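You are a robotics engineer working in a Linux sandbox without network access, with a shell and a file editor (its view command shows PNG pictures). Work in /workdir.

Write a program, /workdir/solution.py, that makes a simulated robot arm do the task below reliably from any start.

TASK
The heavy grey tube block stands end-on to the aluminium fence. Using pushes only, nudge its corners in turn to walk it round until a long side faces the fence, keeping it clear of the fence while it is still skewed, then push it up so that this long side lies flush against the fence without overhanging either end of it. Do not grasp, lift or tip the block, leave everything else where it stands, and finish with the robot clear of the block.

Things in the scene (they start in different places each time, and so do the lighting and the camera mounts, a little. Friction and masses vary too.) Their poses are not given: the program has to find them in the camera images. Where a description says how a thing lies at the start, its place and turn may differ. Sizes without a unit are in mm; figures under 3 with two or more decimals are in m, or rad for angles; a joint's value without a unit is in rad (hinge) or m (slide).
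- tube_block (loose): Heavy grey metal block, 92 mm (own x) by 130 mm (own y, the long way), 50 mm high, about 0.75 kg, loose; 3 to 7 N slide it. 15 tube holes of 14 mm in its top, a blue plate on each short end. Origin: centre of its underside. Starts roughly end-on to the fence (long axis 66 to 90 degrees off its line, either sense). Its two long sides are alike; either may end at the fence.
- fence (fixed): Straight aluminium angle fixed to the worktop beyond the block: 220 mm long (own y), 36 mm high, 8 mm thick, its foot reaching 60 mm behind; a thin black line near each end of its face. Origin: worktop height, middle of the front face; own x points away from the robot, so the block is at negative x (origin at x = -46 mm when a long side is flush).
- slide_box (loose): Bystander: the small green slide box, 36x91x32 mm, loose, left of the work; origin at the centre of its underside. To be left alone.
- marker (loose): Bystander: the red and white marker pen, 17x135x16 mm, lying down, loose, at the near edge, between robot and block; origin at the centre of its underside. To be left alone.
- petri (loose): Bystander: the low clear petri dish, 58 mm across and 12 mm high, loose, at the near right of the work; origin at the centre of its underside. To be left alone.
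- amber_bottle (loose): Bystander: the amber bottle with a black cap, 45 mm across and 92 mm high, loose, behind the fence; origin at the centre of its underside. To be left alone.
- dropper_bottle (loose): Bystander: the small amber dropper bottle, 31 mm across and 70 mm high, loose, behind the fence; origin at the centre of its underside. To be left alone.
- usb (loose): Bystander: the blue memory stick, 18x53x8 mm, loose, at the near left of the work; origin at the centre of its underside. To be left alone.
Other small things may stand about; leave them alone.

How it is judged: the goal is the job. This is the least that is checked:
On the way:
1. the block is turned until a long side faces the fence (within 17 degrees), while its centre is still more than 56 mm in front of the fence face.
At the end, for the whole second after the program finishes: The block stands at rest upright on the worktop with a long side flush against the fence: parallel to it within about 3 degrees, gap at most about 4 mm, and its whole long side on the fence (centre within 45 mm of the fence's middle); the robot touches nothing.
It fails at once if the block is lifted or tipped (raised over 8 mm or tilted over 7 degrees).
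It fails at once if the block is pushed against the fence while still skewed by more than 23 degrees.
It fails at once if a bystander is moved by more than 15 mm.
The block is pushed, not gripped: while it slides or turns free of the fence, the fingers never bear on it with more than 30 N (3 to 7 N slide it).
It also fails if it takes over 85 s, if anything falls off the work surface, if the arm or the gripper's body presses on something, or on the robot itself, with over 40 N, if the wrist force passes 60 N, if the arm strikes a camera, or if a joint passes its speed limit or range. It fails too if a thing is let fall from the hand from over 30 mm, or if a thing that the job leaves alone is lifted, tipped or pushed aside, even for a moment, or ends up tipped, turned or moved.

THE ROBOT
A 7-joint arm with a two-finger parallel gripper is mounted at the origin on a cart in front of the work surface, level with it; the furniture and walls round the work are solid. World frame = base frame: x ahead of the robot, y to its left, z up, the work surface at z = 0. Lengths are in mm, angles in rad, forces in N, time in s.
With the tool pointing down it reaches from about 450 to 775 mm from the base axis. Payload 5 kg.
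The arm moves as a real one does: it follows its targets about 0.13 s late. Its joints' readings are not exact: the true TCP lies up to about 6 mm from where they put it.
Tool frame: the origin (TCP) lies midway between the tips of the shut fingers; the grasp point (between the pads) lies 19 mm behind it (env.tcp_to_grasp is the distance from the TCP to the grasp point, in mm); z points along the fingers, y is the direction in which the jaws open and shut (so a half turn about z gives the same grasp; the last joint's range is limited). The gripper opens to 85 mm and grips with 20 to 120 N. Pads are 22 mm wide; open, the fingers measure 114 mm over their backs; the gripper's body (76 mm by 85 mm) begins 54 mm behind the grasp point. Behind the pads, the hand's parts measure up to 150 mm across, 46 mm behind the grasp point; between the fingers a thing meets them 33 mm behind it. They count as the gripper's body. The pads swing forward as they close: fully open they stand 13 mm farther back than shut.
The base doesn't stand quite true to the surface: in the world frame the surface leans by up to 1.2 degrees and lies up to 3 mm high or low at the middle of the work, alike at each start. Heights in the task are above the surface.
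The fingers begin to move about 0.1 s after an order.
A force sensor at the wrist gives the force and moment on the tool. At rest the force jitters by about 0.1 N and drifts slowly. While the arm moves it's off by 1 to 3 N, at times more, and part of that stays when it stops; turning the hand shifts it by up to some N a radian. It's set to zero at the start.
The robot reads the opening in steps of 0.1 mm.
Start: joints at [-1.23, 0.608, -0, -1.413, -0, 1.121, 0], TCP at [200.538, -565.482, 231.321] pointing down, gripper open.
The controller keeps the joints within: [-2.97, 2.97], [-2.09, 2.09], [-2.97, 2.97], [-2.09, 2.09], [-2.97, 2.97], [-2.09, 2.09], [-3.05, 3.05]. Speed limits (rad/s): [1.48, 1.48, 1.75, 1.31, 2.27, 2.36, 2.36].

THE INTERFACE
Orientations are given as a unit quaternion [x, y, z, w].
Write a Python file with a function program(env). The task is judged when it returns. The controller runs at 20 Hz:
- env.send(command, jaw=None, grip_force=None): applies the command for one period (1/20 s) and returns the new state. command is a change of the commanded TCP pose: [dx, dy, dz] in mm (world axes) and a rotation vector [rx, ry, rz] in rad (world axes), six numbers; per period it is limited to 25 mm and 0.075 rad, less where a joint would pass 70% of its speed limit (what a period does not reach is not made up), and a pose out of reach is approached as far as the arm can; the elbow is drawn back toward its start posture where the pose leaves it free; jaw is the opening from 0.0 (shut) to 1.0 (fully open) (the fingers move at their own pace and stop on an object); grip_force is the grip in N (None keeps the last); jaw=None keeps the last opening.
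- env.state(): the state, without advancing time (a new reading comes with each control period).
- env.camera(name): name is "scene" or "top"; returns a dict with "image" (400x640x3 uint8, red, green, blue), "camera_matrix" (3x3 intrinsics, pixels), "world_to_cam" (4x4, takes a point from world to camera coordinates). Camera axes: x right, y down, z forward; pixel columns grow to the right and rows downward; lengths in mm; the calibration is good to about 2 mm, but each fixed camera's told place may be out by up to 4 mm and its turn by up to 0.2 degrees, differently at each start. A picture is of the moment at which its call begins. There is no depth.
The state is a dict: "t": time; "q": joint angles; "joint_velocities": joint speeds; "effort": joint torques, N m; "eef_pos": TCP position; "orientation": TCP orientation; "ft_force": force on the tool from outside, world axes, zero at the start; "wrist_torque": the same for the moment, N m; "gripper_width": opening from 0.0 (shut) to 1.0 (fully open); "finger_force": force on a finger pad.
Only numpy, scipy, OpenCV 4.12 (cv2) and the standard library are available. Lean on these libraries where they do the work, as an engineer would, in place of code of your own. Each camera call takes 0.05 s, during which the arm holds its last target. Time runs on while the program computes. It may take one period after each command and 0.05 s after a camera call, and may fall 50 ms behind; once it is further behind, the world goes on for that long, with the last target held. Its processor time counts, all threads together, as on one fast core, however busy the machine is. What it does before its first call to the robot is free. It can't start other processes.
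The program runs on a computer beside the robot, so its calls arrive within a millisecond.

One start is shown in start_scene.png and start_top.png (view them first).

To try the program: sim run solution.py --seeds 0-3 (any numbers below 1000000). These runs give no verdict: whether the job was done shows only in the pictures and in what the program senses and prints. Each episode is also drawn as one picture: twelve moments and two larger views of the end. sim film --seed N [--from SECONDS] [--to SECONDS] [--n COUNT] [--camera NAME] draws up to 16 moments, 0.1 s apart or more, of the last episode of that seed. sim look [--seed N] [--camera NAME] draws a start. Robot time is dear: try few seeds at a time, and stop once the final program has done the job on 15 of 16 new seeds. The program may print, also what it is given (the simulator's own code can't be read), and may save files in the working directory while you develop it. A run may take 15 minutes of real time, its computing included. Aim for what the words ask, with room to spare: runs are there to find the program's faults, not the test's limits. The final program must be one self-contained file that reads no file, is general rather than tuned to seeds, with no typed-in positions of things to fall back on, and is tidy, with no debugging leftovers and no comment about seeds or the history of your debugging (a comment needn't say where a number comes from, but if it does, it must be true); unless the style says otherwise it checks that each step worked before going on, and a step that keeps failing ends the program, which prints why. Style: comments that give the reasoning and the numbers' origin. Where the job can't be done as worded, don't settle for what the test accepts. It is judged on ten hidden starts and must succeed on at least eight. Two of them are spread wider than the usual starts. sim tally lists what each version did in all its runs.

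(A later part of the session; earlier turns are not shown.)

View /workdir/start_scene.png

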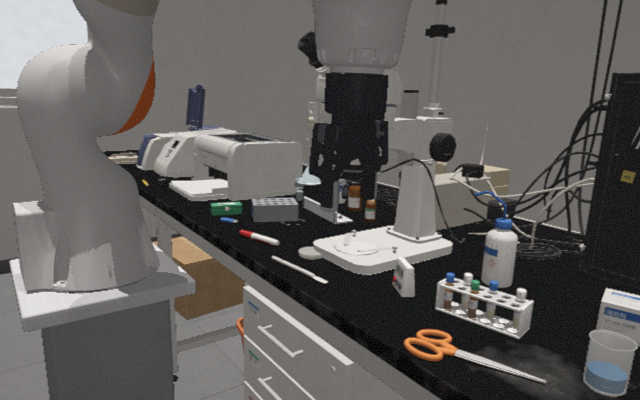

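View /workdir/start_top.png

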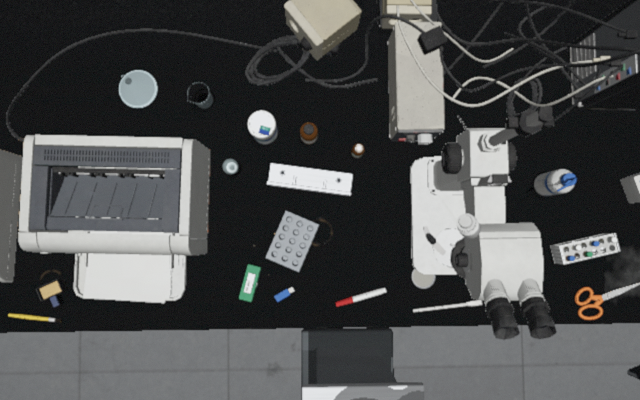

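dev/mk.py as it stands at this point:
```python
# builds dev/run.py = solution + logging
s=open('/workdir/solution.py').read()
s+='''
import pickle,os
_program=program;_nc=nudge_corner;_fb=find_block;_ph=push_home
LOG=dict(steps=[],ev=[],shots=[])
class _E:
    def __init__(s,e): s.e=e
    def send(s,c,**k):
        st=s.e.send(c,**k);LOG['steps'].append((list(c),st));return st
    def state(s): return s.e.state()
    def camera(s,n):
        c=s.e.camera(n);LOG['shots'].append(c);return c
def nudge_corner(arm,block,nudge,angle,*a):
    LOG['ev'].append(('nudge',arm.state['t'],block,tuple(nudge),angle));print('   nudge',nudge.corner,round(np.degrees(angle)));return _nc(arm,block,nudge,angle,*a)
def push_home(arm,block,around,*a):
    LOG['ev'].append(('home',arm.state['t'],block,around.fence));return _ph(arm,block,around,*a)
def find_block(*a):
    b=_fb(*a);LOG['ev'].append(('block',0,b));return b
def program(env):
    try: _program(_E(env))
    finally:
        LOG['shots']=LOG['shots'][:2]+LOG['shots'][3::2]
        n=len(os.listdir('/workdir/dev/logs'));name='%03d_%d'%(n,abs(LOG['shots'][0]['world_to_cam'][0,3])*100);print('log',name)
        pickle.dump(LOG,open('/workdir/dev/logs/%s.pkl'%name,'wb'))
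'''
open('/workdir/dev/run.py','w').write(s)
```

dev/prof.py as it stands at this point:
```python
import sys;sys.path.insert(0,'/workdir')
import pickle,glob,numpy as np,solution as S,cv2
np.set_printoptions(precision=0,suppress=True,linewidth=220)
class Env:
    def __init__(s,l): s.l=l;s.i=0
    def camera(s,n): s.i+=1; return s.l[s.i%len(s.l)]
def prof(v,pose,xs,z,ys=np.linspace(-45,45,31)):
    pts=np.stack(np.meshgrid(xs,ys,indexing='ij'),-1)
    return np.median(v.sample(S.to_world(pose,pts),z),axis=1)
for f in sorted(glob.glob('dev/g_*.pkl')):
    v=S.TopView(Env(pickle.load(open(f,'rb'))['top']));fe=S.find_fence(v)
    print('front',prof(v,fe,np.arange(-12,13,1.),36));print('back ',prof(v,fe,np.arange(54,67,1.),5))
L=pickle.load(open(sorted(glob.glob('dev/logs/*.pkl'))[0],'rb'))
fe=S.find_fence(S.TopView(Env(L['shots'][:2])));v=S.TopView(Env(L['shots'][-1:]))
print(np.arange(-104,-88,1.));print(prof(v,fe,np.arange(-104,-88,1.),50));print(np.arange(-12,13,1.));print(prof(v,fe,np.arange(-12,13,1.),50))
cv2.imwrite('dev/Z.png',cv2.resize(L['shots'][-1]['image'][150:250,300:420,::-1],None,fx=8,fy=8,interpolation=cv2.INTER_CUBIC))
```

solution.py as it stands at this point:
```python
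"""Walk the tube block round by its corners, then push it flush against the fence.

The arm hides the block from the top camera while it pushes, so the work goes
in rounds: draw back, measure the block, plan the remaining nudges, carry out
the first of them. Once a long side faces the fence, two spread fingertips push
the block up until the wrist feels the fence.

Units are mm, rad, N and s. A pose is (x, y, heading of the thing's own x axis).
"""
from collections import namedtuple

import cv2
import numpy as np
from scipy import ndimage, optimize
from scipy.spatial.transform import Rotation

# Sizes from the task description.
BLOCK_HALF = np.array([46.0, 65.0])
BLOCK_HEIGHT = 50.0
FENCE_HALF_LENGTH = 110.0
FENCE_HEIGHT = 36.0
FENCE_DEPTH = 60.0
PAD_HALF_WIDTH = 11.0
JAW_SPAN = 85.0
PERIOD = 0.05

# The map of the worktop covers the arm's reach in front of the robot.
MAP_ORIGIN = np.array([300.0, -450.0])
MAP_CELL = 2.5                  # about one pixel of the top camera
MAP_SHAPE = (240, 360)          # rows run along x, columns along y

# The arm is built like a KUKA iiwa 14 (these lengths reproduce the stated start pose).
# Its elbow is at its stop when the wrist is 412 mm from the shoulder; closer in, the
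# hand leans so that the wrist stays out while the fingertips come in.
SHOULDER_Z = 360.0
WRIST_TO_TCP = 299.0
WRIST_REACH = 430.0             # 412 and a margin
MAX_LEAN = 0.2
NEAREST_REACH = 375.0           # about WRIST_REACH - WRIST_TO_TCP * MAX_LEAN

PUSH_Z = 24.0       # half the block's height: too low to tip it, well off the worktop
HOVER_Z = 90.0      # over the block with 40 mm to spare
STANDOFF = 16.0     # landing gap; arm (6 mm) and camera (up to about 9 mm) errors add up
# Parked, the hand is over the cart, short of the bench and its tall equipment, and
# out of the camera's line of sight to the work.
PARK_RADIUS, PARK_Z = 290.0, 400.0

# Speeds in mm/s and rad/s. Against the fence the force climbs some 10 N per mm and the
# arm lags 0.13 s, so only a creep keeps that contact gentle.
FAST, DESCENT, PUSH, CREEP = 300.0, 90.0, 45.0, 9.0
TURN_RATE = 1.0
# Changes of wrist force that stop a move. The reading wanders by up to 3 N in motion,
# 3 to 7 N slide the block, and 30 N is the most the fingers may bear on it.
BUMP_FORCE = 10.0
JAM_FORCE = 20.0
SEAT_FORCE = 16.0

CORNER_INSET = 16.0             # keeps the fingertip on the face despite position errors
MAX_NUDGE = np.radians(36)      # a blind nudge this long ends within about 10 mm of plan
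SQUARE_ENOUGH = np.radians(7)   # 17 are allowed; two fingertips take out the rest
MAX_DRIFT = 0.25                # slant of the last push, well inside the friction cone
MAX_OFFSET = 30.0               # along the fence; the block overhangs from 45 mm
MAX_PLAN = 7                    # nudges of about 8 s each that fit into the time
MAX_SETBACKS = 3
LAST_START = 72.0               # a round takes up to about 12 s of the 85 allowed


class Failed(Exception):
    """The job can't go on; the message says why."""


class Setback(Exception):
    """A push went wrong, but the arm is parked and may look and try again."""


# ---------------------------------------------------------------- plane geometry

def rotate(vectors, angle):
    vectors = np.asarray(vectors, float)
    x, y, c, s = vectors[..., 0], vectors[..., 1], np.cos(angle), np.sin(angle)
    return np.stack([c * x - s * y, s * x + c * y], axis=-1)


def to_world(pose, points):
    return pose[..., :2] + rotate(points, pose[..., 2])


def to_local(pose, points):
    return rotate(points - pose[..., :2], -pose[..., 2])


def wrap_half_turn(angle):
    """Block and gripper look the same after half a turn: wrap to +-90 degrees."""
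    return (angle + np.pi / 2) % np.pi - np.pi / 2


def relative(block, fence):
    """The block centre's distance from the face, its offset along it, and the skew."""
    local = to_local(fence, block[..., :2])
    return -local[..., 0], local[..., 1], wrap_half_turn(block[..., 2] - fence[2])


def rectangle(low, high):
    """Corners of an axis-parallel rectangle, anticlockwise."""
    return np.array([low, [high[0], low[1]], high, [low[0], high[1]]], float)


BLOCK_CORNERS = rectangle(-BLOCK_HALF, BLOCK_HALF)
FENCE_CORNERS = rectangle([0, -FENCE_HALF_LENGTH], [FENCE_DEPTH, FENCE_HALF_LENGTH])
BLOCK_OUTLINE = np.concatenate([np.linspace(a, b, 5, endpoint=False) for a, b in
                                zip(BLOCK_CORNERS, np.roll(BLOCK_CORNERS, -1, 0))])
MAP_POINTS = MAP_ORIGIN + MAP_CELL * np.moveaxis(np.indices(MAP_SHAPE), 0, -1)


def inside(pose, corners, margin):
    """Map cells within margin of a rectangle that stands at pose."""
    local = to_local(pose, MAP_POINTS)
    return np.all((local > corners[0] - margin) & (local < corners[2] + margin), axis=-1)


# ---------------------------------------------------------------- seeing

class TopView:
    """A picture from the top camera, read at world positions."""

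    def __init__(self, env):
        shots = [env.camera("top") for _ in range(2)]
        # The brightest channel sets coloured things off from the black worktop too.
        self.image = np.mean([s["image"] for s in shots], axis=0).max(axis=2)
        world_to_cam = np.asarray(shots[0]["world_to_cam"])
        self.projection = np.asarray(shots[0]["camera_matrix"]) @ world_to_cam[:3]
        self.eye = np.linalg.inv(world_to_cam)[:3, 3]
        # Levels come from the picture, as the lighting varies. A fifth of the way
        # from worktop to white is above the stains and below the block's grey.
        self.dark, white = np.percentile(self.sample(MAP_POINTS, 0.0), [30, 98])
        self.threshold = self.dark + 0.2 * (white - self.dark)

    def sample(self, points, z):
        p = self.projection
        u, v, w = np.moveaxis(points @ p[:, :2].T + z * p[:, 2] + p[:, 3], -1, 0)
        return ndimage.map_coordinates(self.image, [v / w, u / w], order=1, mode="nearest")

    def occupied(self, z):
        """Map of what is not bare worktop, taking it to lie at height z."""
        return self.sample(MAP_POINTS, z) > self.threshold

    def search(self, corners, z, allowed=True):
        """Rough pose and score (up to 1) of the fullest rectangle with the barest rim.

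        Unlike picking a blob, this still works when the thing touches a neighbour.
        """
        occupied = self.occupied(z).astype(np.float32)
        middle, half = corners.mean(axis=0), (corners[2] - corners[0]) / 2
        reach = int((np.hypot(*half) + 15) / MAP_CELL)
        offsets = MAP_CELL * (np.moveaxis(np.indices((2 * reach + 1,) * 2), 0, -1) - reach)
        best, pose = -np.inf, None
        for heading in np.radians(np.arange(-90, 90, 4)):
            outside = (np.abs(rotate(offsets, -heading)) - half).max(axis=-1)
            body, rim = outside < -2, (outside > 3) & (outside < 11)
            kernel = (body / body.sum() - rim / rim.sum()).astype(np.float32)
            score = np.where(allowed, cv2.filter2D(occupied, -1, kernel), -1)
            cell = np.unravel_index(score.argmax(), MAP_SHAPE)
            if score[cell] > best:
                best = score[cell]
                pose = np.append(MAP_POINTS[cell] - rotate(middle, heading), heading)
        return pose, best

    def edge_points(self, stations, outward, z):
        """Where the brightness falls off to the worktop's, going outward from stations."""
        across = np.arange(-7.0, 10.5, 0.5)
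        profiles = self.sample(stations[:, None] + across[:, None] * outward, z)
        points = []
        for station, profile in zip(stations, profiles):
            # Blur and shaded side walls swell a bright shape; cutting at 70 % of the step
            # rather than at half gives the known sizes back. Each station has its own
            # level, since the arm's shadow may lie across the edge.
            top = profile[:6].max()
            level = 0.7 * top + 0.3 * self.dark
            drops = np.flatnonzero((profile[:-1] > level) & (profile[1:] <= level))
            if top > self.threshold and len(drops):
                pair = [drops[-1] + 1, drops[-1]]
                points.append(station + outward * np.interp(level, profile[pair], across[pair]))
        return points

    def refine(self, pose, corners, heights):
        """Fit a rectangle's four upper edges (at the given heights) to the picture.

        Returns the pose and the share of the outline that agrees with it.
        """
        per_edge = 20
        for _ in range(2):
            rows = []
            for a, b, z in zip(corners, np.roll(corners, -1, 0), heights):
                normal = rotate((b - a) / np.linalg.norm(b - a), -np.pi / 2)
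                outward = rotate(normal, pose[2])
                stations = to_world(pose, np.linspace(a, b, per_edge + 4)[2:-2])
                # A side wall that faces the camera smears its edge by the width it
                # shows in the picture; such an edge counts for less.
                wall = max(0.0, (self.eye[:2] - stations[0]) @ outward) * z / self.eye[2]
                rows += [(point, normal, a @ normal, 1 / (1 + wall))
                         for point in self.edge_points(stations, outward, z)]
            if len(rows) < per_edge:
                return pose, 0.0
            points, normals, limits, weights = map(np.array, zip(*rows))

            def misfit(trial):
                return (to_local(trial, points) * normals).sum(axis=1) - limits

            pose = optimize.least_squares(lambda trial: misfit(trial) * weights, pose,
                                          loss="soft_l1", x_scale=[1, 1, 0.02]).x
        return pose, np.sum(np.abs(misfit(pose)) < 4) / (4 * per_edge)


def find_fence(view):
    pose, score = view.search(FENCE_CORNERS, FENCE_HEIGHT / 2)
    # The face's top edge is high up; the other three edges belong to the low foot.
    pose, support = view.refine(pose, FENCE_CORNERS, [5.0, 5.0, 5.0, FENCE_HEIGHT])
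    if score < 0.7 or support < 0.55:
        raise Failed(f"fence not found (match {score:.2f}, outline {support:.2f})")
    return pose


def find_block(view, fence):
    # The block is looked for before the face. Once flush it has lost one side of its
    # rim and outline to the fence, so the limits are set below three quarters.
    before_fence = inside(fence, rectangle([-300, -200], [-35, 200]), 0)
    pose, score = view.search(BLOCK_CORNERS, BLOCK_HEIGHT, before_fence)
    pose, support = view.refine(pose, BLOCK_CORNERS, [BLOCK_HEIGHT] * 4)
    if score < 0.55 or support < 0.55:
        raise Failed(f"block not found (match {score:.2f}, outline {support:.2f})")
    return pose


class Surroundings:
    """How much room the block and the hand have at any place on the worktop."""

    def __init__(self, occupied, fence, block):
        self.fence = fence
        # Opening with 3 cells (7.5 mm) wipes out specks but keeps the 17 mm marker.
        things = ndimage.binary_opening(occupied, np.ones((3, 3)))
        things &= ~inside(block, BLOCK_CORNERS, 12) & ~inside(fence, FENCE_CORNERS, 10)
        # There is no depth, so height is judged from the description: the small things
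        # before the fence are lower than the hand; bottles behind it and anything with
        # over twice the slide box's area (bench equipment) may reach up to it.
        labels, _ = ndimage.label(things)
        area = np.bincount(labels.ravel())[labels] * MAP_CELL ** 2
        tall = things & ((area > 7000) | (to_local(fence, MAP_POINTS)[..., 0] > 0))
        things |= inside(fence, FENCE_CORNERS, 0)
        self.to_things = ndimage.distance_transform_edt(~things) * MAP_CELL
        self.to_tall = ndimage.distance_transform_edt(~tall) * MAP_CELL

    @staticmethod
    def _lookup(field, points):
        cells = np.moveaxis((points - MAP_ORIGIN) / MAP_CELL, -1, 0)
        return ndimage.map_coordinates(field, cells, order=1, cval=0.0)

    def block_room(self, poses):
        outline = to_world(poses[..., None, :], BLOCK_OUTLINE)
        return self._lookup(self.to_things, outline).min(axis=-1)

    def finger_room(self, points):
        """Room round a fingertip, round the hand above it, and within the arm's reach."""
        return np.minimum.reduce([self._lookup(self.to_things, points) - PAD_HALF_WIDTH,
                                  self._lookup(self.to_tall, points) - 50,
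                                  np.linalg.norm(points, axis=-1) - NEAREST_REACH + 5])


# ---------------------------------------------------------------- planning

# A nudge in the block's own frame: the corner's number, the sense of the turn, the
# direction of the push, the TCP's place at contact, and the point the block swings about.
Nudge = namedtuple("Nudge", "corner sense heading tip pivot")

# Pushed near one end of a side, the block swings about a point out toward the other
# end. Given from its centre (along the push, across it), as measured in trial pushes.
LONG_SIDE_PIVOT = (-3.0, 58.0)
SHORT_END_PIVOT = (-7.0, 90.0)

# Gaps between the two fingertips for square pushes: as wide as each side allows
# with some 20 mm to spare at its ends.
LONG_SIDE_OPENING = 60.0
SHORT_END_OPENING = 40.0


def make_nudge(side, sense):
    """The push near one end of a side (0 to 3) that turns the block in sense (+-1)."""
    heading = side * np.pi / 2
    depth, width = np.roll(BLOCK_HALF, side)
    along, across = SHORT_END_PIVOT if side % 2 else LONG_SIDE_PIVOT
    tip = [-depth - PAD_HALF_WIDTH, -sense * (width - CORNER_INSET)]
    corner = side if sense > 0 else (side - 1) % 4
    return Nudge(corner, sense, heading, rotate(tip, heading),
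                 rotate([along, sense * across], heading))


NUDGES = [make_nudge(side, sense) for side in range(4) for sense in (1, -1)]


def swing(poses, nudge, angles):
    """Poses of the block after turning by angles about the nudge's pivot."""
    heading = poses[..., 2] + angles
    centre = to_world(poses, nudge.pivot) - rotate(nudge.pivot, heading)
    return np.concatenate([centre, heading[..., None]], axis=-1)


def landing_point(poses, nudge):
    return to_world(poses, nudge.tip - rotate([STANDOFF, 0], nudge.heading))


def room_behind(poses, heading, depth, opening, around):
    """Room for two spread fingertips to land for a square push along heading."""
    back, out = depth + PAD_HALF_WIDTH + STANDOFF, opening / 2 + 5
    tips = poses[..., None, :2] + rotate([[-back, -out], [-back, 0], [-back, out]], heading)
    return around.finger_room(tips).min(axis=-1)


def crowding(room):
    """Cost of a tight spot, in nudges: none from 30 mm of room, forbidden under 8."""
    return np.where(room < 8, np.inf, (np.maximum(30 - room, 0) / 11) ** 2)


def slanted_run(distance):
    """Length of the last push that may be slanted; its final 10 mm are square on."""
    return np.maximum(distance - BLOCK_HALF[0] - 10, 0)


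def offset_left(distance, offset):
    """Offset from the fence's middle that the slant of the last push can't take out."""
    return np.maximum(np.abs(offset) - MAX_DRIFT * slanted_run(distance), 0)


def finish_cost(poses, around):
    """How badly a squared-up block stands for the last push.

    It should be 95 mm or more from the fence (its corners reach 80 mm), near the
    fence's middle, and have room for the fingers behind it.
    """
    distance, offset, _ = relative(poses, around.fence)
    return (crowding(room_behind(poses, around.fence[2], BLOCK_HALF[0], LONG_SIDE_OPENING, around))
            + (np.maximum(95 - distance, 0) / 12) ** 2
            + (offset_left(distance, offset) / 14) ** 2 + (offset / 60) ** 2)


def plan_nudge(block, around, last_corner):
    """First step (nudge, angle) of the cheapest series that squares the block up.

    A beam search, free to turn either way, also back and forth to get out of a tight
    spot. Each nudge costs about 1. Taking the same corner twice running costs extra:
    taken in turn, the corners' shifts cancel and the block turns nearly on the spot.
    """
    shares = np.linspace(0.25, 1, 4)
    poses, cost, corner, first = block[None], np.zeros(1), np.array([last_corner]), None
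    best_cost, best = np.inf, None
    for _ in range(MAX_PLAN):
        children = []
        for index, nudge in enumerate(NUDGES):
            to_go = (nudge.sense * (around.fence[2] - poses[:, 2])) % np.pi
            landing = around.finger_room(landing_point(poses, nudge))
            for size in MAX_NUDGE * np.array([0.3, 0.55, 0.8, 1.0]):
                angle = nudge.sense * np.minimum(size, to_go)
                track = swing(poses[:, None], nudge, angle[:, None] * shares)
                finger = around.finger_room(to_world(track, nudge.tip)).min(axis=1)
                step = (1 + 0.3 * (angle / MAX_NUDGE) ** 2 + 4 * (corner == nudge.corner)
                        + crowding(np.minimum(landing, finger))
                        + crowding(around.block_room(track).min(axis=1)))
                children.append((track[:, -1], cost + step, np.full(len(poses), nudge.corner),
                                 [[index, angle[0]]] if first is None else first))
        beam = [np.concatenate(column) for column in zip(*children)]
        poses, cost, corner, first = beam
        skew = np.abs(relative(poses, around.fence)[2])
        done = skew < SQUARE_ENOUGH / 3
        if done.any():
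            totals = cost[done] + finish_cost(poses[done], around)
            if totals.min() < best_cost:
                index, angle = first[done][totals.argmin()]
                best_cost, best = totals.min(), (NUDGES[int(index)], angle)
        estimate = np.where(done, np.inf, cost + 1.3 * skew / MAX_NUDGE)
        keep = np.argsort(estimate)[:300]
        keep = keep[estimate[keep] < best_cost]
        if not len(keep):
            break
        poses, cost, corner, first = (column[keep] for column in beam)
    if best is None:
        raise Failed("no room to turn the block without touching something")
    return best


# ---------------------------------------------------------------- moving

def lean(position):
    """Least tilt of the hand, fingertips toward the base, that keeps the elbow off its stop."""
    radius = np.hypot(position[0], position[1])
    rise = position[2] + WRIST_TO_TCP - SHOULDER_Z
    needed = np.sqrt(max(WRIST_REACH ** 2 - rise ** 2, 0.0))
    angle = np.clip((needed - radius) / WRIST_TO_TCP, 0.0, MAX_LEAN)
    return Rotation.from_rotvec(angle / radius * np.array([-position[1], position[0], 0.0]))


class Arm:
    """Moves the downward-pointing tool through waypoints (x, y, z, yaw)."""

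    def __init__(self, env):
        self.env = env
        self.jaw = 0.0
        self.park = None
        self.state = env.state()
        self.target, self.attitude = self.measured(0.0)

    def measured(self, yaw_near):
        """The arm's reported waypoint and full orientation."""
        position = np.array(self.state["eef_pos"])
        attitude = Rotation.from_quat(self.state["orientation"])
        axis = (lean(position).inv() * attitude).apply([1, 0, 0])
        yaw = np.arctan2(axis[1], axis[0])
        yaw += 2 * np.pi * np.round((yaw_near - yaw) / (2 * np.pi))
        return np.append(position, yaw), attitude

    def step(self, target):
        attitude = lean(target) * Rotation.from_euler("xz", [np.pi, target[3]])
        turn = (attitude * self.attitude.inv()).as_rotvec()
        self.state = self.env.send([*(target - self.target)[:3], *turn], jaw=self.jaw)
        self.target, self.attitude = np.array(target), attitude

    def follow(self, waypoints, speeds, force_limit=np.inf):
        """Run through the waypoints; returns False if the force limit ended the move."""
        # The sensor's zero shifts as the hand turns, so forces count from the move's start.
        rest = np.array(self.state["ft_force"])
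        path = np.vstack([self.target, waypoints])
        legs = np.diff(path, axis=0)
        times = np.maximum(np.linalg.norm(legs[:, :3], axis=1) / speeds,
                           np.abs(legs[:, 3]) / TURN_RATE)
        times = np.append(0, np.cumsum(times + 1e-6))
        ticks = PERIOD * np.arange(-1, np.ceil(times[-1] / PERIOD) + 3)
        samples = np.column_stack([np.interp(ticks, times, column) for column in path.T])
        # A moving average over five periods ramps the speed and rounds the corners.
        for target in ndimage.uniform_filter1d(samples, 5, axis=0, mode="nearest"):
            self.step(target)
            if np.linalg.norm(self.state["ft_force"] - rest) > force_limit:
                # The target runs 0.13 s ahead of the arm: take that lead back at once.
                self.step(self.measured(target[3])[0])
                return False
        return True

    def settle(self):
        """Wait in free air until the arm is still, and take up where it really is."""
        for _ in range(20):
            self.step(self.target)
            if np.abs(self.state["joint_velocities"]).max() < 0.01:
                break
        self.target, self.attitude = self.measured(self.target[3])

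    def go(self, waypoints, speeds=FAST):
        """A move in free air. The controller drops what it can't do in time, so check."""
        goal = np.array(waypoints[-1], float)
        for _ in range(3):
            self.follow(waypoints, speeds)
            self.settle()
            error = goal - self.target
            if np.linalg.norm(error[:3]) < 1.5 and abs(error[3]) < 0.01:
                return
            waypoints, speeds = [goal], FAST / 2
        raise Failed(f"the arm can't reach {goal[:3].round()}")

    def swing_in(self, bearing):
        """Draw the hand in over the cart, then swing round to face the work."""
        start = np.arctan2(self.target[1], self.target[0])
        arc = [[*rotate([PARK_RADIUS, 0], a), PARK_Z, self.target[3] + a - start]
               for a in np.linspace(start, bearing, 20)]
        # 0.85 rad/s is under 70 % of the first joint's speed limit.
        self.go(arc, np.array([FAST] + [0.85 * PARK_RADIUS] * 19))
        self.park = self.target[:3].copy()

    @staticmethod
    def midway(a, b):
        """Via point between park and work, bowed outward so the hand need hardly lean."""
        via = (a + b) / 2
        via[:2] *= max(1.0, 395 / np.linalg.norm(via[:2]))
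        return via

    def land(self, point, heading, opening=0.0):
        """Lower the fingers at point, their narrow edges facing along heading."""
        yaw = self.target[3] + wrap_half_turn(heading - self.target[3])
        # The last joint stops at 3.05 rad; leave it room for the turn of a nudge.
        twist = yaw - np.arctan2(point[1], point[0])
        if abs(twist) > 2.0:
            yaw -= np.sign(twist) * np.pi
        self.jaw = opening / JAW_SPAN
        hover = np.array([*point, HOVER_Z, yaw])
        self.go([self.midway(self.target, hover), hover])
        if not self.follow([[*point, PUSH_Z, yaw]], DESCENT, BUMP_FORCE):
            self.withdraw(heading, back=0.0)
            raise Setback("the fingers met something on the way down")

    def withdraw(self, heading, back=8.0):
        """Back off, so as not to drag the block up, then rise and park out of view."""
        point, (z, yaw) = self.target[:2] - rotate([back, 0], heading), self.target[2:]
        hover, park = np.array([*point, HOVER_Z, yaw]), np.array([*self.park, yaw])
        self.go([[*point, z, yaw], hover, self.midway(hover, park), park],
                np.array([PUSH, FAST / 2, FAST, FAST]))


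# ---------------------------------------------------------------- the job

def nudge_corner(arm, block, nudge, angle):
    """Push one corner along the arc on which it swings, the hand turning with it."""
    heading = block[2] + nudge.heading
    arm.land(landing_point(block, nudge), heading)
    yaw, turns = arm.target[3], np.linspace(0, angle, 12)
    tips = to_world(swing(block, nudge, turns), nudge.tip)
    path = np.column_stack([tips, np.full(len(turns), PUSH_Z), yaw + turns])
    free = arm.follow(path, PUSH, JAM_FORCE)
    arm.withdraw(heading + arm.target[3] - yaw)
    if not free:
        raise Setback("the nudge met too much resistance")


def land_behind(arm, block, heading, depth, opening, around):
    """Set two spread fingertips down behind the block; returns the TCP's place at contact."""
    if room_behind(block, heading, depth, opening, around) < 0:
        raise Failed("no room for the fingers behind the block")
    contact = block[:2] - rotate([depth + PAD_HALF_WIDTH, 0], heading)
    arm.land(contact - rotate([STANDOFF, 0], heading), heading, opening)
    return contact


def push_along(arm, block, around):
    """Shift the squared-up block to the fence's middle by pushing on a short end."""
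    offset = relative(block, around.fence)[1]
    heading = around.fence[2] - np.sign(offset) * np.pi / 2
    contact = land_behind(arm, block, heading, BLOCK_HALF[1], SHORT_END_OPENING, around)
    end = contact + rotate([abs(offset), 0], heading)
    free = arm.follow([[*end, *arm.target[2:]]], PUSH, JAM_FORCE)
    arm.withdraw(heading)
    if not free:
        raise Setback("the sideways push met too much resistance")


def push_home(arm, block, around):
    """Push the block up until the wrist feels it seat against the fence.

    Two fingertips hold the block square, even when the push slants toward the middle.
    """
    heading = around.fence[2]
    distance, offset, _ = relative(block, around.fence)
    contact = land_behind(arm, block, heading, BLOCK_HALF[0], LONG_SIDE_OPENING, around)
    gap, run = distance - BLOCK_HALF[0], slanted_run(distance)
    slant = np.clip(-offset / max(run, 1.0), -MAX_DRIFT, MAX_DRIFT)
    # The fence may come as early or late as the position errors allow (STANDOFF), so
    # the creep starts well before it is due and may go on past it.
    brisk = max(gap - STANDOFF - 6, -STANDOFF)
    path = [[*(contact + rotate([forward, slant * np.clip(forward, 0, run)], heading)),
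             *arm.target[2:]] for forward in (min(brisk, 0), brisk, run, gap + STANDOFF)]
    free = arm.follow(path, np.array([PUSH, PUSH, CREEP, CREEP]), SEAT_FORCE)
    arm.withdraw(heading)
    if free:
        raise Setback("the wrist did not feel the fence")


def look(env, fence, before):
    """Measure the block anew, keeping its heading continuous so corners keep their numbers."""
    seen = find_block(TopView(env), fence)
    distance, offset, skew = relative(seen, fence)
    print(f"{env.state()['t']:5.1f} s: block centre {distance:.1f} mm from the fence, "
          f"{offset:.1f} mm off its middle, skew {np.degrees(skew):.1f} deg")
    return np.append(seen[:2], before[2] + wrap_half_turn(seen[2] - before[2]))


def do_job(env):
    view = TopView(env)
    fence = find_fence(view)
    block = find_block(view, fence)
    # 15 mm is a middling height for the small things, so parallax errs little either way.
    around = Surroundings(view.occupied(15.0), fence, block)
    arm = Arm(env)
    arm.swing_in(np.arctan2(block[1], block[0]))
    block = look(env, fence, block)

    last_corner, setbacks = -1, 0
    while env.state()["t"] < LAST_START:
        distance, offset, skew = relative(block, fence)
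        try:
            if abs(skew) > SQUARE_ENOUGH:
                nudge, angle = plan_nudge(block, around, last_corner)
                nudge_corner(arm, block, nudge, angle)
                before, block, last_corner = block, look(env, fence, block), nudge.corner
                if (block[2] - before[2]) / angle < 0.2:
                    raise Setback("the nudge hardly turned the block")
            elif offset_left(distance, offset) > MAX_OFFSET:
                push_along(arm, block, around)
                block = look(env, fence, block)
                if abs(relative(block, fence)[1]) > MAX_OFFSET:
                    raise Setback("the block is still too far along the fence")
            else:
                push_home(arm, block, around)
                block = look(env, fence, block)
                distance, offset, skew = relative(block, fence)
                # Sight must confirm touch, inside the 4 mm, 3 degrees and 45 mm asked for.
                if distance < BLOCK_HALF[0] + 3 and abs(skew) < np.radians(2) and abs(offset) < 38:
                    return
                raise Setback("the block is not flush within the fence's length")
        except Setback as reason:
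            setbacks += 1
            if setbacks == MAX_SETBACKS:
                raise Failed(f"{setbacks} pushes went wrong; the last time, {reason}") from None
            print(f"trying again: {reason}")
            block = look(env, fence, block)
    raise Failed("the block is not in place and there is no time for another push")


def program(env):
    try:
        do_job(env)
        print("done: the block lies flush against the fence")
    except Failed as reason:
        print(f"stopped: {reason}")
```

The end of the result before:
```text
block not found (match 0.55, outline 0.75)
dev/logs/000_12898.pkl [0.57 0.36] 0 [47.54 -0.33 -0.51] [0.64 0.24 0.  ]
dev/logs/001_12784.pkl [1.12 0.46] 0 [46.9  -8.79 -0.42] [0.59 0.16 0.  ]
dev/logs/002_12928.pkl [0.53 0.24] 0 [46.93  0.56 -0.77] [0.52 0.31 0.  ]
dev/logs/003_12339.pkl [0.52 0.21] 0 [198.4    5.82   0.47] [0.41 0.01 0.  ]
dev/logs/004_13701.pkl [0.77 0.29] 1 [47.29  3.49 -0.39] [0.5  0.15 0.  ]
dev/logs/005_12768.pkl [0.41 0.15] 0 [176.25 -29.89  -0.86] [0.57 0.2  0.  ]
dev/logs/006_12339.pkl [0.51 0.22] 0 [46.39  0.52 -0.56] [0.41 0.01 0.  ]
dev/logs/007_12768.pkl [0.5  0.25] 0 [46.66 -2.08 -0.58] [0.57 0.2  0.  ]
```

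```bash
cd /workdir; sed -i 's/if score < 0.55 or support < 0.55:/if score < 0.5 or support < 0.5:/' solution.py; python3 dev/mk.py
cp dev/run.py dev/run_along.py; cat >> dev/run_along.py <<'E'
def finish_cost(poses, around):   # test only: end the turn well off-centre
    d,o,_=relative(poses,around.fence)
    return crowding(room_behind(poses,around.fence[2],46,60,around))+((o-60)/12)**2+(np.maximum(95-d,0)/12)**2
MAX_OFFSET=12.
E
cat > dev/by.py <<'E'
import sys;sys.path.insert(0,'/workdir')
import pickle,glob,numpy as np,solution as S,cv2
from scipy import ndimage as N
class Env:
    def __init__(s,l): s.l=l
    def camera(s,n): return s.l
tiles=[]
for f in sorted(glob.glob('dev/logs/*.pkl'))[int(sys.argv[1]):]:
    L=pickle.load(open(f,'rb'));v0=S.TopView(Env(L['shots'][0]));v1=S.TopView(Env(L['shots'][-1]));fe=S.find_fence(v0);b0=S.find_block(v0,fe);b1=S.find_block(v1,fe)
    ex=S.inside(b0,S.BLOCK_CORNERS,12)|S.inside(b1,S.BLOCK_CORNERS,12)|S.inside(fe,S.FENCE_CORNERS,10)
    C=[]
    for v in(v0,v1):
        m=N.binary_opening(v.occupied(15.),np.ones((3,3)))&~ex;m[:5]=0;m[225:]=0;m[:,:110]=0;m[:,345:]=0;l,n=N.label(m)
        C.append(np.array([c for i,c in enumerate(N.center_of_mass(m,l,range(1,n+1))) if (l==i+1).sum()>40])*2.5)
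    d=np.linalg.norm(C[0][:,None]-C[1][None],axis=2).min(1)
    a=S.Surroundings(v0.occupied(15.),fe,b0)
    print(f,'things',len(d),'max centroid shift %.1f'%d.max(),'min block room between pushes',min(a.block_room(e[2][None])[0] for e in L['ev'] if e[0] in('nudge','home')).round())
    im=np.dstack([v0.image,v1.image,v1.image])[100:330,200:460].astype(np.uint8);tiles.append(cv2.resize(im,None,fx=1.8,fy=1.8))
while len(tiles)%4: tiles.append(tiles[0]*0)
cv2.imwrite('dev/B.png',np.vstack([np.hstack(tiles[i:i+4]) for i in range(0,len(tiles),4)]))
E
sim run dev/run_along.py --seeds 0; python3 dev/by.py 0
```

```text
seed 0: ran (51.23 s, 1.38 s of it while the program computed)
  peaks (forces smoothed over 0.04 s; joint_speed as a share of its limit): {'wrist_N': 20.44, 'joint_speed': 0.51}
  printed:
      4.4 s: block centre 139.5 mm from the fence, 29.6 mm off its middle, skew -79.5 deg
       nudge 0 29
     12.5 s: block centre 124.7 mm from the fence, -0.4 mm off its middle, skew -50.9 deg
       nudge 2 20
     22.2 s: block centre 137.4 mm from the fence, 7.4 mm off its middle, skew -33.1 deg
       nudge 1 33
     31.2 s: block centre 126.9 mm from the fence, 55.0 mm off its middle, skew -0.6 deg
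     39.6 s: block centre 127.3 mm from the fence, -0.6 mm off its middle, skew -0.8 deg
     49.9 s: block centre 47.5 mm from the fence, -0.8 mm off its middle, skew -0.5 deg
    done: the block lies flush against the fence
    log 008_12898
seed 0 drawn, picture: /workdir/pics/film_15_0.png
1 run
dev/logs/000_12898.pkl things 11 max centroid shift 1.1 min block room between pushes 40.0
dev/logs/001_12784.pkl things 12 max centroid shift 1.2 min block room between pushes 29.0
dev/logs/002_12928.pkl things 13 max centroid shift 1.4 min block room between pushes 28.0
dev/logs/003_12339.pkl things 11 max centroid shift 0.8 min block room between pushes 22.0
dev/logs/004_13701.pkl things 12 max centroid shift 0.7 min block room between pushes 42.0
dev/logs/005_12768.pkl things 12 max centroid shift 2.6 min block room between pushes 25.0
dev/logs/006_12339.pkl things 11 max centroid shift 0.8 min block room between pushes 29.0
dev/logs/007_12768.pkl things 12 max centroid shift 2.6 min block room between pushes 35.0
dev/logs/008_12898.pkl things 11 max centroid shift 0.9 min block room between pushes 46.0
```

```bash
cd /workdir; python3 - <<'E'
s=open('solution.py').read()
s=s.replace("so the limits are set below three quarters.","so the limits are set well below three quarters.")
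s=s.replace("# The arm is built like a KUKA iiwa 14 (these lengths reproduce the stated start pose).","# The arm is built like a KUKA iiwa 14 (its link lengths reproduce the stated start pose).")
s=s.replace('''        """Room round a fingertip, round the hand above it, and within the arm's reach."""
''','''        """Room round a fingertip, round the hand above it, and within the arm's reach.

        The hand counts as 50 mm in radius. The wrist is wider but 200 mm up and more,
        where the bench equipment stands back from its footprint.
        """
''')
s=s.replace("# Gaps between the two fingertips for square pushes: as wide as each side allows\n# with some 20 mm to spare at its ends.","# Gaps between the two fingertips for square pushes: as wide as each side allows\n# with about 20 mm or more to spare at its ends.")
open('solution.py','w').write(s)
E
awk 'length>100' solution.py; python3 -m pyflakes solution.py 2>/dev/null; md5sum solution.py; python3 dev/mk.py; sim run dev/run.py --seeds 100-105 | grep -v -e drawn -e printed
```

```text
88d4fc060afecdaf314021f64ddde5ff  solution.py
seed 100: ran (34.09 s, 1.29 s of it while the program computed)
  peaks (forces smoothed over 0.04 s; joint_speed as a share of its limit): {'wrist_N': 23.3, 'joint_speed': 0.5}
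      4.3 s: block centre 135.9 mm from the fence, 7.8 mm off its middle, skew -71.4 deg
       nudge 2 36
     13.3 s: block centre 157.8 mm from the fence, 27.8 mm off its middle, skew -38.7 deg
       nudge 0 29
     20.5 s: block centre 130.1 mm from the fence, 16.2 mm off its middle, skew -6.6 deg
     32.8 s: block centre 46.4 mm from the fence, 4.5 mm off its middle, skew -0.1 deg
    done: the block lies flush against the fence
    log 009_8822
seed 101: ran (39.49 s, 1.59 s of it while the program computed)
  peaks (forces smoothed over 0.04 s; joint_speed as a share of its limit): {'wrist_N': 22.23, 'joint_speed': 0.53}
      4.2 s: block centre 149.3 mm from the fence, 31.4 mm off its middle, skew 83.4 deg
       nudge 0 -11
     11.9 s: block centre 161.4 mm from the fence, 36.2 mm off its middle, skew 74.0 deg
       nudge 3 -36
     19.9 s: block centre 138.4 mm from the fence, 63.3 mm off its middle, skew 37.3 deg
       nudge 2 -36
     28.3 s: block centre 122.9 mm from the fence, 7.0 mm off its middle, skew 0.8 deg
     38.2 s: block centre 46.8 mm from the fence, -1.5 mm off its middle, skew -0.3 deg
    done: the block lies flush against the fence
    log 010_9502
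seed 102: ran (56.93 s, 2.28 s of it while the program computed)
  peaks (forces smoothed over 0.04 s; joint_speed as a share of its limit): {'wrist_N': 21.33, 'joint_speed': 0.58}
      4.8 s: block centre 141.9 mm from the fence, -2.6 mm off its middle, skew -86.9 deg
       nudge 0 -11
     12.3 s: block centre 118.5 mm from the fence, -6.0 mm off its middle, skew 81.1 deg
       nudge 3 -36
     21.4 s: block centre 134.2 mm from the fence, -29.3 mm off its middle, skew 44.5 deg
       nudge 1 11
     29.0 s: block centre 116.8 mm from the fence, -43.7 mm off its middle, skew 54.7 deg
       nudge 0 -20
     37.1 s: block centre 95.6 mm from the fence, -69.5 mm off its middle, skew 33.5 deg
       nudge 2 -33
     45.9 s: block centre 105.5 mm from the fence, -17.7 mm off its middle, skew 1.9 deg
     55.6 s: block centre 46.8 mm from the fence, -7.9 mm off its middle, skew -0.4 deg
    done: the block lies flush against the fence
    log 012_15561
seed 103: ran (46.58 s, 1.82 s of it while the program computed)
  peaks (forces smoothed over 0.04 s; joint_speed as a share of its limit): {'wrist_N': 20.88, 'joint_speed': 0.63}
      3.9 s: block centre 137.9 mm from the fence, -26.8 mm off its middle, skew -82.7 deg
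       nudge 0 -20
     11.1 s: block centre 105.2 mm from the fence, -30.8 mm off its middle, skew 77.0 deg
       nudge 2 -29
     19.4 s: block centre 141.8 mm from the fence, -6.0 mm off its middle, skew 48.6 deg
       nudge 3 -20
     27.7 s: block centre 155.9 mm from the fence, -13.9 mm off its middle, skew 30.6 deg
       nudge 1 -29
     35.0 s: block centre 126.0 mm from the fence, -6.7 mm off its middle, skew -0.6 deg
     45.3 s: block centre 46.6 mm from the fence, -0.4 mm off its middle, skew -0.5 deg
    done: the block lies flush against the fence
    log 011_11186
seed 104: ran (40.34 s, 1.74 s of it while the program computed)
  peaks (forces smoothed over 0.04 s; joint_speed as a share of its limit): {'wrist_N': 18.07, 'joint_speed': 0.5}
      4.2 s: block centre 147.4 mm from the fence, 18.8 mm off its middle, skew 85.9 deg
       nudge 3 -36
     12.0 s: block centre 131.5 mm from the fence, 46.1 mm off its middle, skew 49.6 deg
       nudge 1 -29
     19.7 s: block centre 155.9 mm from the fence, 30.7 mm off its middle, skew 19.6 deg
       nudge 2 -20
     27.9 s: block centre 152.8 mm from the fence, -2.5 mm off its middle, skew -0.3 deg
     39.0 s: block centre 46.4 mm from the fence, -1.0 mm off its middle, skew -0.3 deg
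    done: the block lies flush against the fence
    log 013_13297
seed 105: ran (42.26 s, 1.21 s of it while the program computed)
  peaks (forces smoothed over 0.04 s; joint_speed as a share of its limit): {'wrist_N': 18.39, 'joint_speed': 0.51}
      4.2 s: block centre 147.4 mm from the fence, -20.4 mm off its middle, skew -88.1 deg
       nudge 0 36
     12.6 s: block centre 132.0 mm from the fence, -52.4 mm off its middle, skew -53.0 deg
       nudge 2 29
     22.7 s: block centre 152.2 mm from the fence, -38.4 mm off its middle, skew -24.8 deg
       nudge 1 25
     31.1 s: block centre 145.1 mm from the fence, 2.5 mm off its middle, skew 0.1 deg
     41.0 s: block centre 47.2 mm from the fence, -1.6 mm off its middle, skew -0.5 deg
    done: the block lies flush against the fence
    log 014_15775
6 run
```

```bash
cd /workdir; python3 dev/an.py 9; python3 dev/by.py 7
```

View /workdir/dev/B.png

```text
dev/logs/009_8822.pkl q min [-1.23 -0.29 -0.12 -2.04 -0.32  0.47 -2.68] max [ 0.31  0.92  0.47 -1.41  0.13  1.41  0.33]
  side 0 cmd 36 got 32.6 pivot [-11.55  51.48] pos err [-0.41 -7.72] tip(in,tocorner) [8.54 8.63] Fmax 3.4
  side 0 cmd 29 got 32.2 pivot [ 0.18 54.06] pos err [ 0.52 -1.21] tip(in,tocorner) [-3.65 -4.47] Fmax 3.9
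dev/logs/010_9502.pkl q min [-1.23 -0.28 -0.28 -2.04 -0.19  0.43 -0.15] max [ 0.4   0.9   0.42 -1.41  0.27  1.41  2.56]
  side 1 cmd -11 got -9.4 pivot [-13.97  78.56] pos err [4.15 0.11] tip(in,tocorner) [4.78 2.97] Fmax 2.3
  side 0 cmd -36 got -36.7 pivot [-5.82 56.18] pos err [ 1.49 -1.47] tip(in,tocorner) [-0.83  1.35] Fmax 4.2
  side 1 cmd -36 got -36.5 pivot [-5.76 93.07] pos err [ 1.41 -2.33] tip(in,tocorner) [-2.67 -1.97] Fmax 7.2
dev/logs/011_11186.pkl q min [-1.23 -0.28 -0.15 -2.04 -0.25  0.47 -0.9 ] max [ 0.18  1.05  0.39 -1.18  0.15  1.41  0.57]
  side 1 cmd -20 got -20.3 pivot [-6.82 93.3 ] pos err [1.95 0.05] tip(in,tocorner) [-2.2  -0.89] Fmax 3.0
  side 1 cmd -29 got -28.4 pivot [-10.92  89.67] pos err [1.33 1.34] tip(in,tocorner) [0.61 2.43] Fmax 2.6
  side 0 cmd -20 got -18.0 pivot [-9.24 50.79] pos err [1.56 4.04] tip(in,tocorner) [5.33 3.93] Fmax 2.5
  side 0 cmd -29 got -31.2 pivot [-1.57 57.13] pos err [1.66 0.77] tip(in,tocorner) [-3.74 -2.95] Fmax 2.1
dev/logs/012_15561.pkl q min [-1.23 -0.3  -0.15 -2.04 -0.28  0.54 -2.01] max [ 0.57  1.    0.53 -1.29  0.17  1.41  0.85]
  side 1 cmd -11 got -12.0 pivot [-10.48 112.08] pos err [ 6.35 -1.92] tip(in,tocorner) [-7.26 -1.28] Fmax 6.6
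  side 0 cmd -36 got -36.6 pivot [-5.23 44.47] pos err [2.84 7.61] tip(in,tocorner) [6.59 3.47] Fmax 2.7
  side 1 cmd 11 got 10.1 pivot [ -1.43 128.19] pos err [ 3.18 -4.84] tip(in,tocorner) [-5.18 -0.76] Fmax 4.7
  side 1 cmd -20 got -21.2 pivot [-7.3 90.7] pos err [ 0.98 -2.21] tip(in,tocorner) [-3.1  -1.61] Fmax 7.1
  side 1 cmd -33 got -31.6 pivot [-11.63  96.08] pos err [1.29 0.86] tip(in,tocorner) [0.1  3.72] Fmax 2.8
dev/logs/013_13297.pkl q min [-1.23 -0.28 -0.14 -2.04 -0.31  0.43 -1.41] max [ 0.28  0.91  0.43 -1.41  0.13  1.41  0.26]
  side 0 cmd -36 got -36.3 pivot [-7.08 50.12] pos err [-0.1  -5.34] tip(in,tocorner) [3.36 3.69] Fmax 2.2
  side 0 cmd -29 got -30.0 pivot [-2.24 55.55] pos err [0.07 0.01] tip(in,tocorner) [-0.98 -1.25] Fmax 3.9
  side 1 cmd -20 got -19.9 pivot [-7.27 96.06] pos err [-0.17 -2.61] tip(in,tocorner) [-2.78 -0.67] Fmax 4.6
dev/logs/014_15775.pkl q min [-1.23 -0.29 -0.17 -2.04 -0.38  0.44 -2.16] max [ 0.25  0.89  0.46 -1.41  0.16  1.41  0.91]
  side 0 cmd 36 got 35.0 pivot [-6.33 58.66] pos err [1.4  1.03] tip(in,tocorner) [0.8  2.68] Fmax 4.4
  side 0 cmd 29 got 28.3 pivot [-3.63 50.18] pos err [ 3.28 -2.84] tip(in,tocorner) [4.63 1.73] Fmax 2.7
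  side 1 cmd 25 got 24.9 pivot [-4.32 96.23] pos err [1.69 2.59] tip(in,tocorner) [-2.65 -1.87] Fmax 3.8
dev/logs/007_12768.pkl things 12 max centroid shift 2.6 min block room between pushes 35.0
dev/logs/008_12898.pkl things 11 max centroid shift 0.9 min block room between pushes 46.0
dev/logs/009_8822.pkl things 13 max centroid shift 2.7 min block room between pushes 49.0
dev/logs/010_9502.pkl things 13 max centroid shift 9.9 min block room between pushes 37.0
dev/logs/011_11186.pkl things 11 max centroid shift 0.9 min block room between pushes 32.0
dev/logs/012_15561.pkl things 10 max centroid shift 0.5 min block room between pushes 22.0
dev/logs/013_13297.pkl things 12 max centroid shift 0.4 min block room between pushes 52.0
dev/logs/014_15775.pkl things 13 max centroid shift 0.6 min block room between pushes 32.0
```

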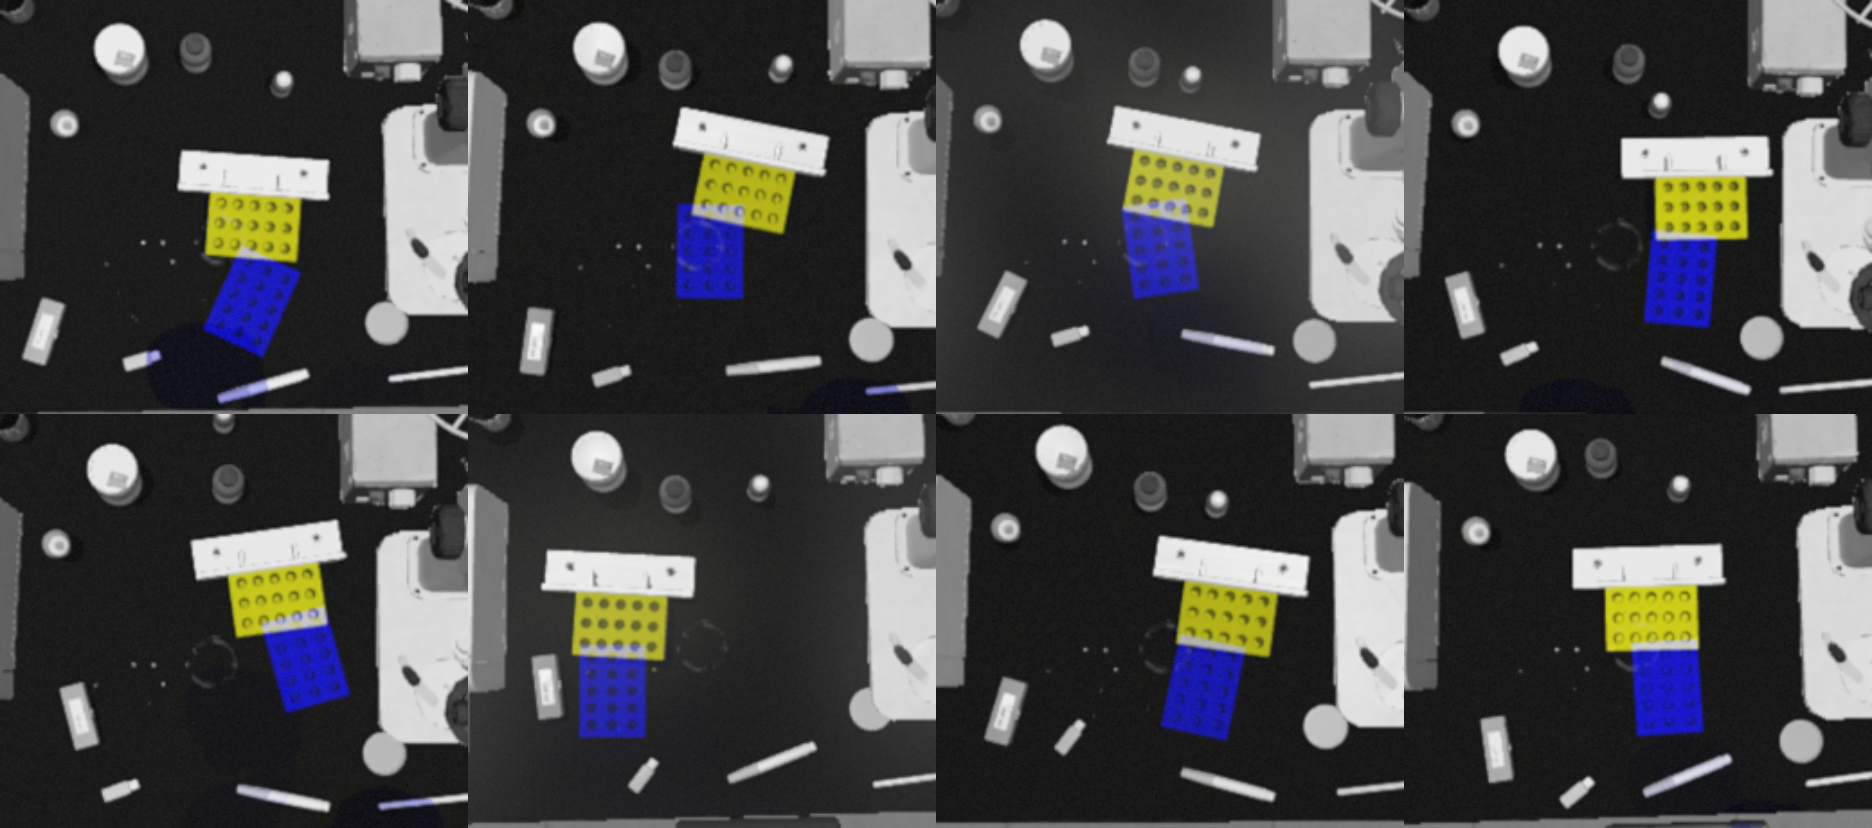

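```bash
cd /workdir; cat > dev/gl.py <<'E'
import sys;sys.path.insert(0,'/workdir')
import pickle,glob,numpy as np,solution as S,cv2
class Env:
    def __init__(s,l): s.l=l
    def camera(s,n): return s.l
o=[]
for k in('009','012','010'):
    L=pickle.load(open(glob.glob('dev/logs/%s*'%k)[0],'rb'));v=S.TopView(Env(L['shots'][0]));fe=S.find_fence(v);b=S.find_block(v,fe)
    m=v.sample(S.MAP_POINTS,15.)
    print(k,np.percentile(v.dark,[0,100]),np.percentile(v.threshold,[0,100]),'block',np.median(m[S.inside(b,S.BLOCK_CORNERS,-3)]));print(m[20:200:30,135:320:20].round())
    o.append(np.hstack([m,255*v.occupied(15.)[:, :]])[::-1,::-1])
cv2.imwrite('dev/G.png',cv2.resize(np.vstack(o).astype(np.uint8),None,fx=2,fy=2))
E
python3 dev/gl.py
```

View /workdir/dev/G.png

```text
009 [46.2584683 46.2584683] [82.14619015 82.14619015] block 179.1300336540172
[[ 47.  42.  38.  35.  36.  33.  36.  36.  38.  41.]
 [ 52.  47.  42.  40.  38.  34. 161.  35.  37. 164.]
 [ 62.  54.  49. 147. 183.  42.  41.  39.  57.  45.]
 [ 65.  62.  56. 123. 187.  56.  43.  39.  39.  41.]
 [ 67.  67.  64.  64.  64.  55.  47.  43.  42.  42.]
 [ 61.  62.  60. 219. 228. 228.  52.  47.  44. 193.]]
012 [40.11361395 40.11361395] [77.91229548 77.91229548] block 172.96047962689232
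[[ 38.  39.  36.  34.  33.  35.  34.  33.  37.  37.]
 [ 42.  40.  34.  32.  33.  36.  30.  59.  45.  39.]
 [ 50.  40.  34.  31.  36.  38.  34. 177. 178. 236.]
 [ 49.  43.  38.  37.  46.  59.  48.  49.  48.  50.]
 [ 50.  41.  36.  37.  43. 231. 173. 230. 236. 232.]
 [ 46.  39.  33.  34.  38.  44.  44.  47.  49.  46.]]
010 [24.25256319 24.25256319] [65.54991067 65.54991067] block 193.13851638937476
[[ 24. 231.  24.  23.  26.  22.  25.  20.  19.  23.]
 [186.  23.  24.  22.  29.  21.  25.  27.  23. 152.]
 [ 23.  25. 121. 196.  25.  25.  24.  28.  26. 165.]
 [ 26.  23.  27.  92.  43.  41.  24.  27.  23.  25.]
 [ 24.  24.  25.  34.  65.  24.  26.  23.  24.  26.]
 [ 23.  24.  21.  23.  22.  23.  20.  25.  21. 161.]]
```

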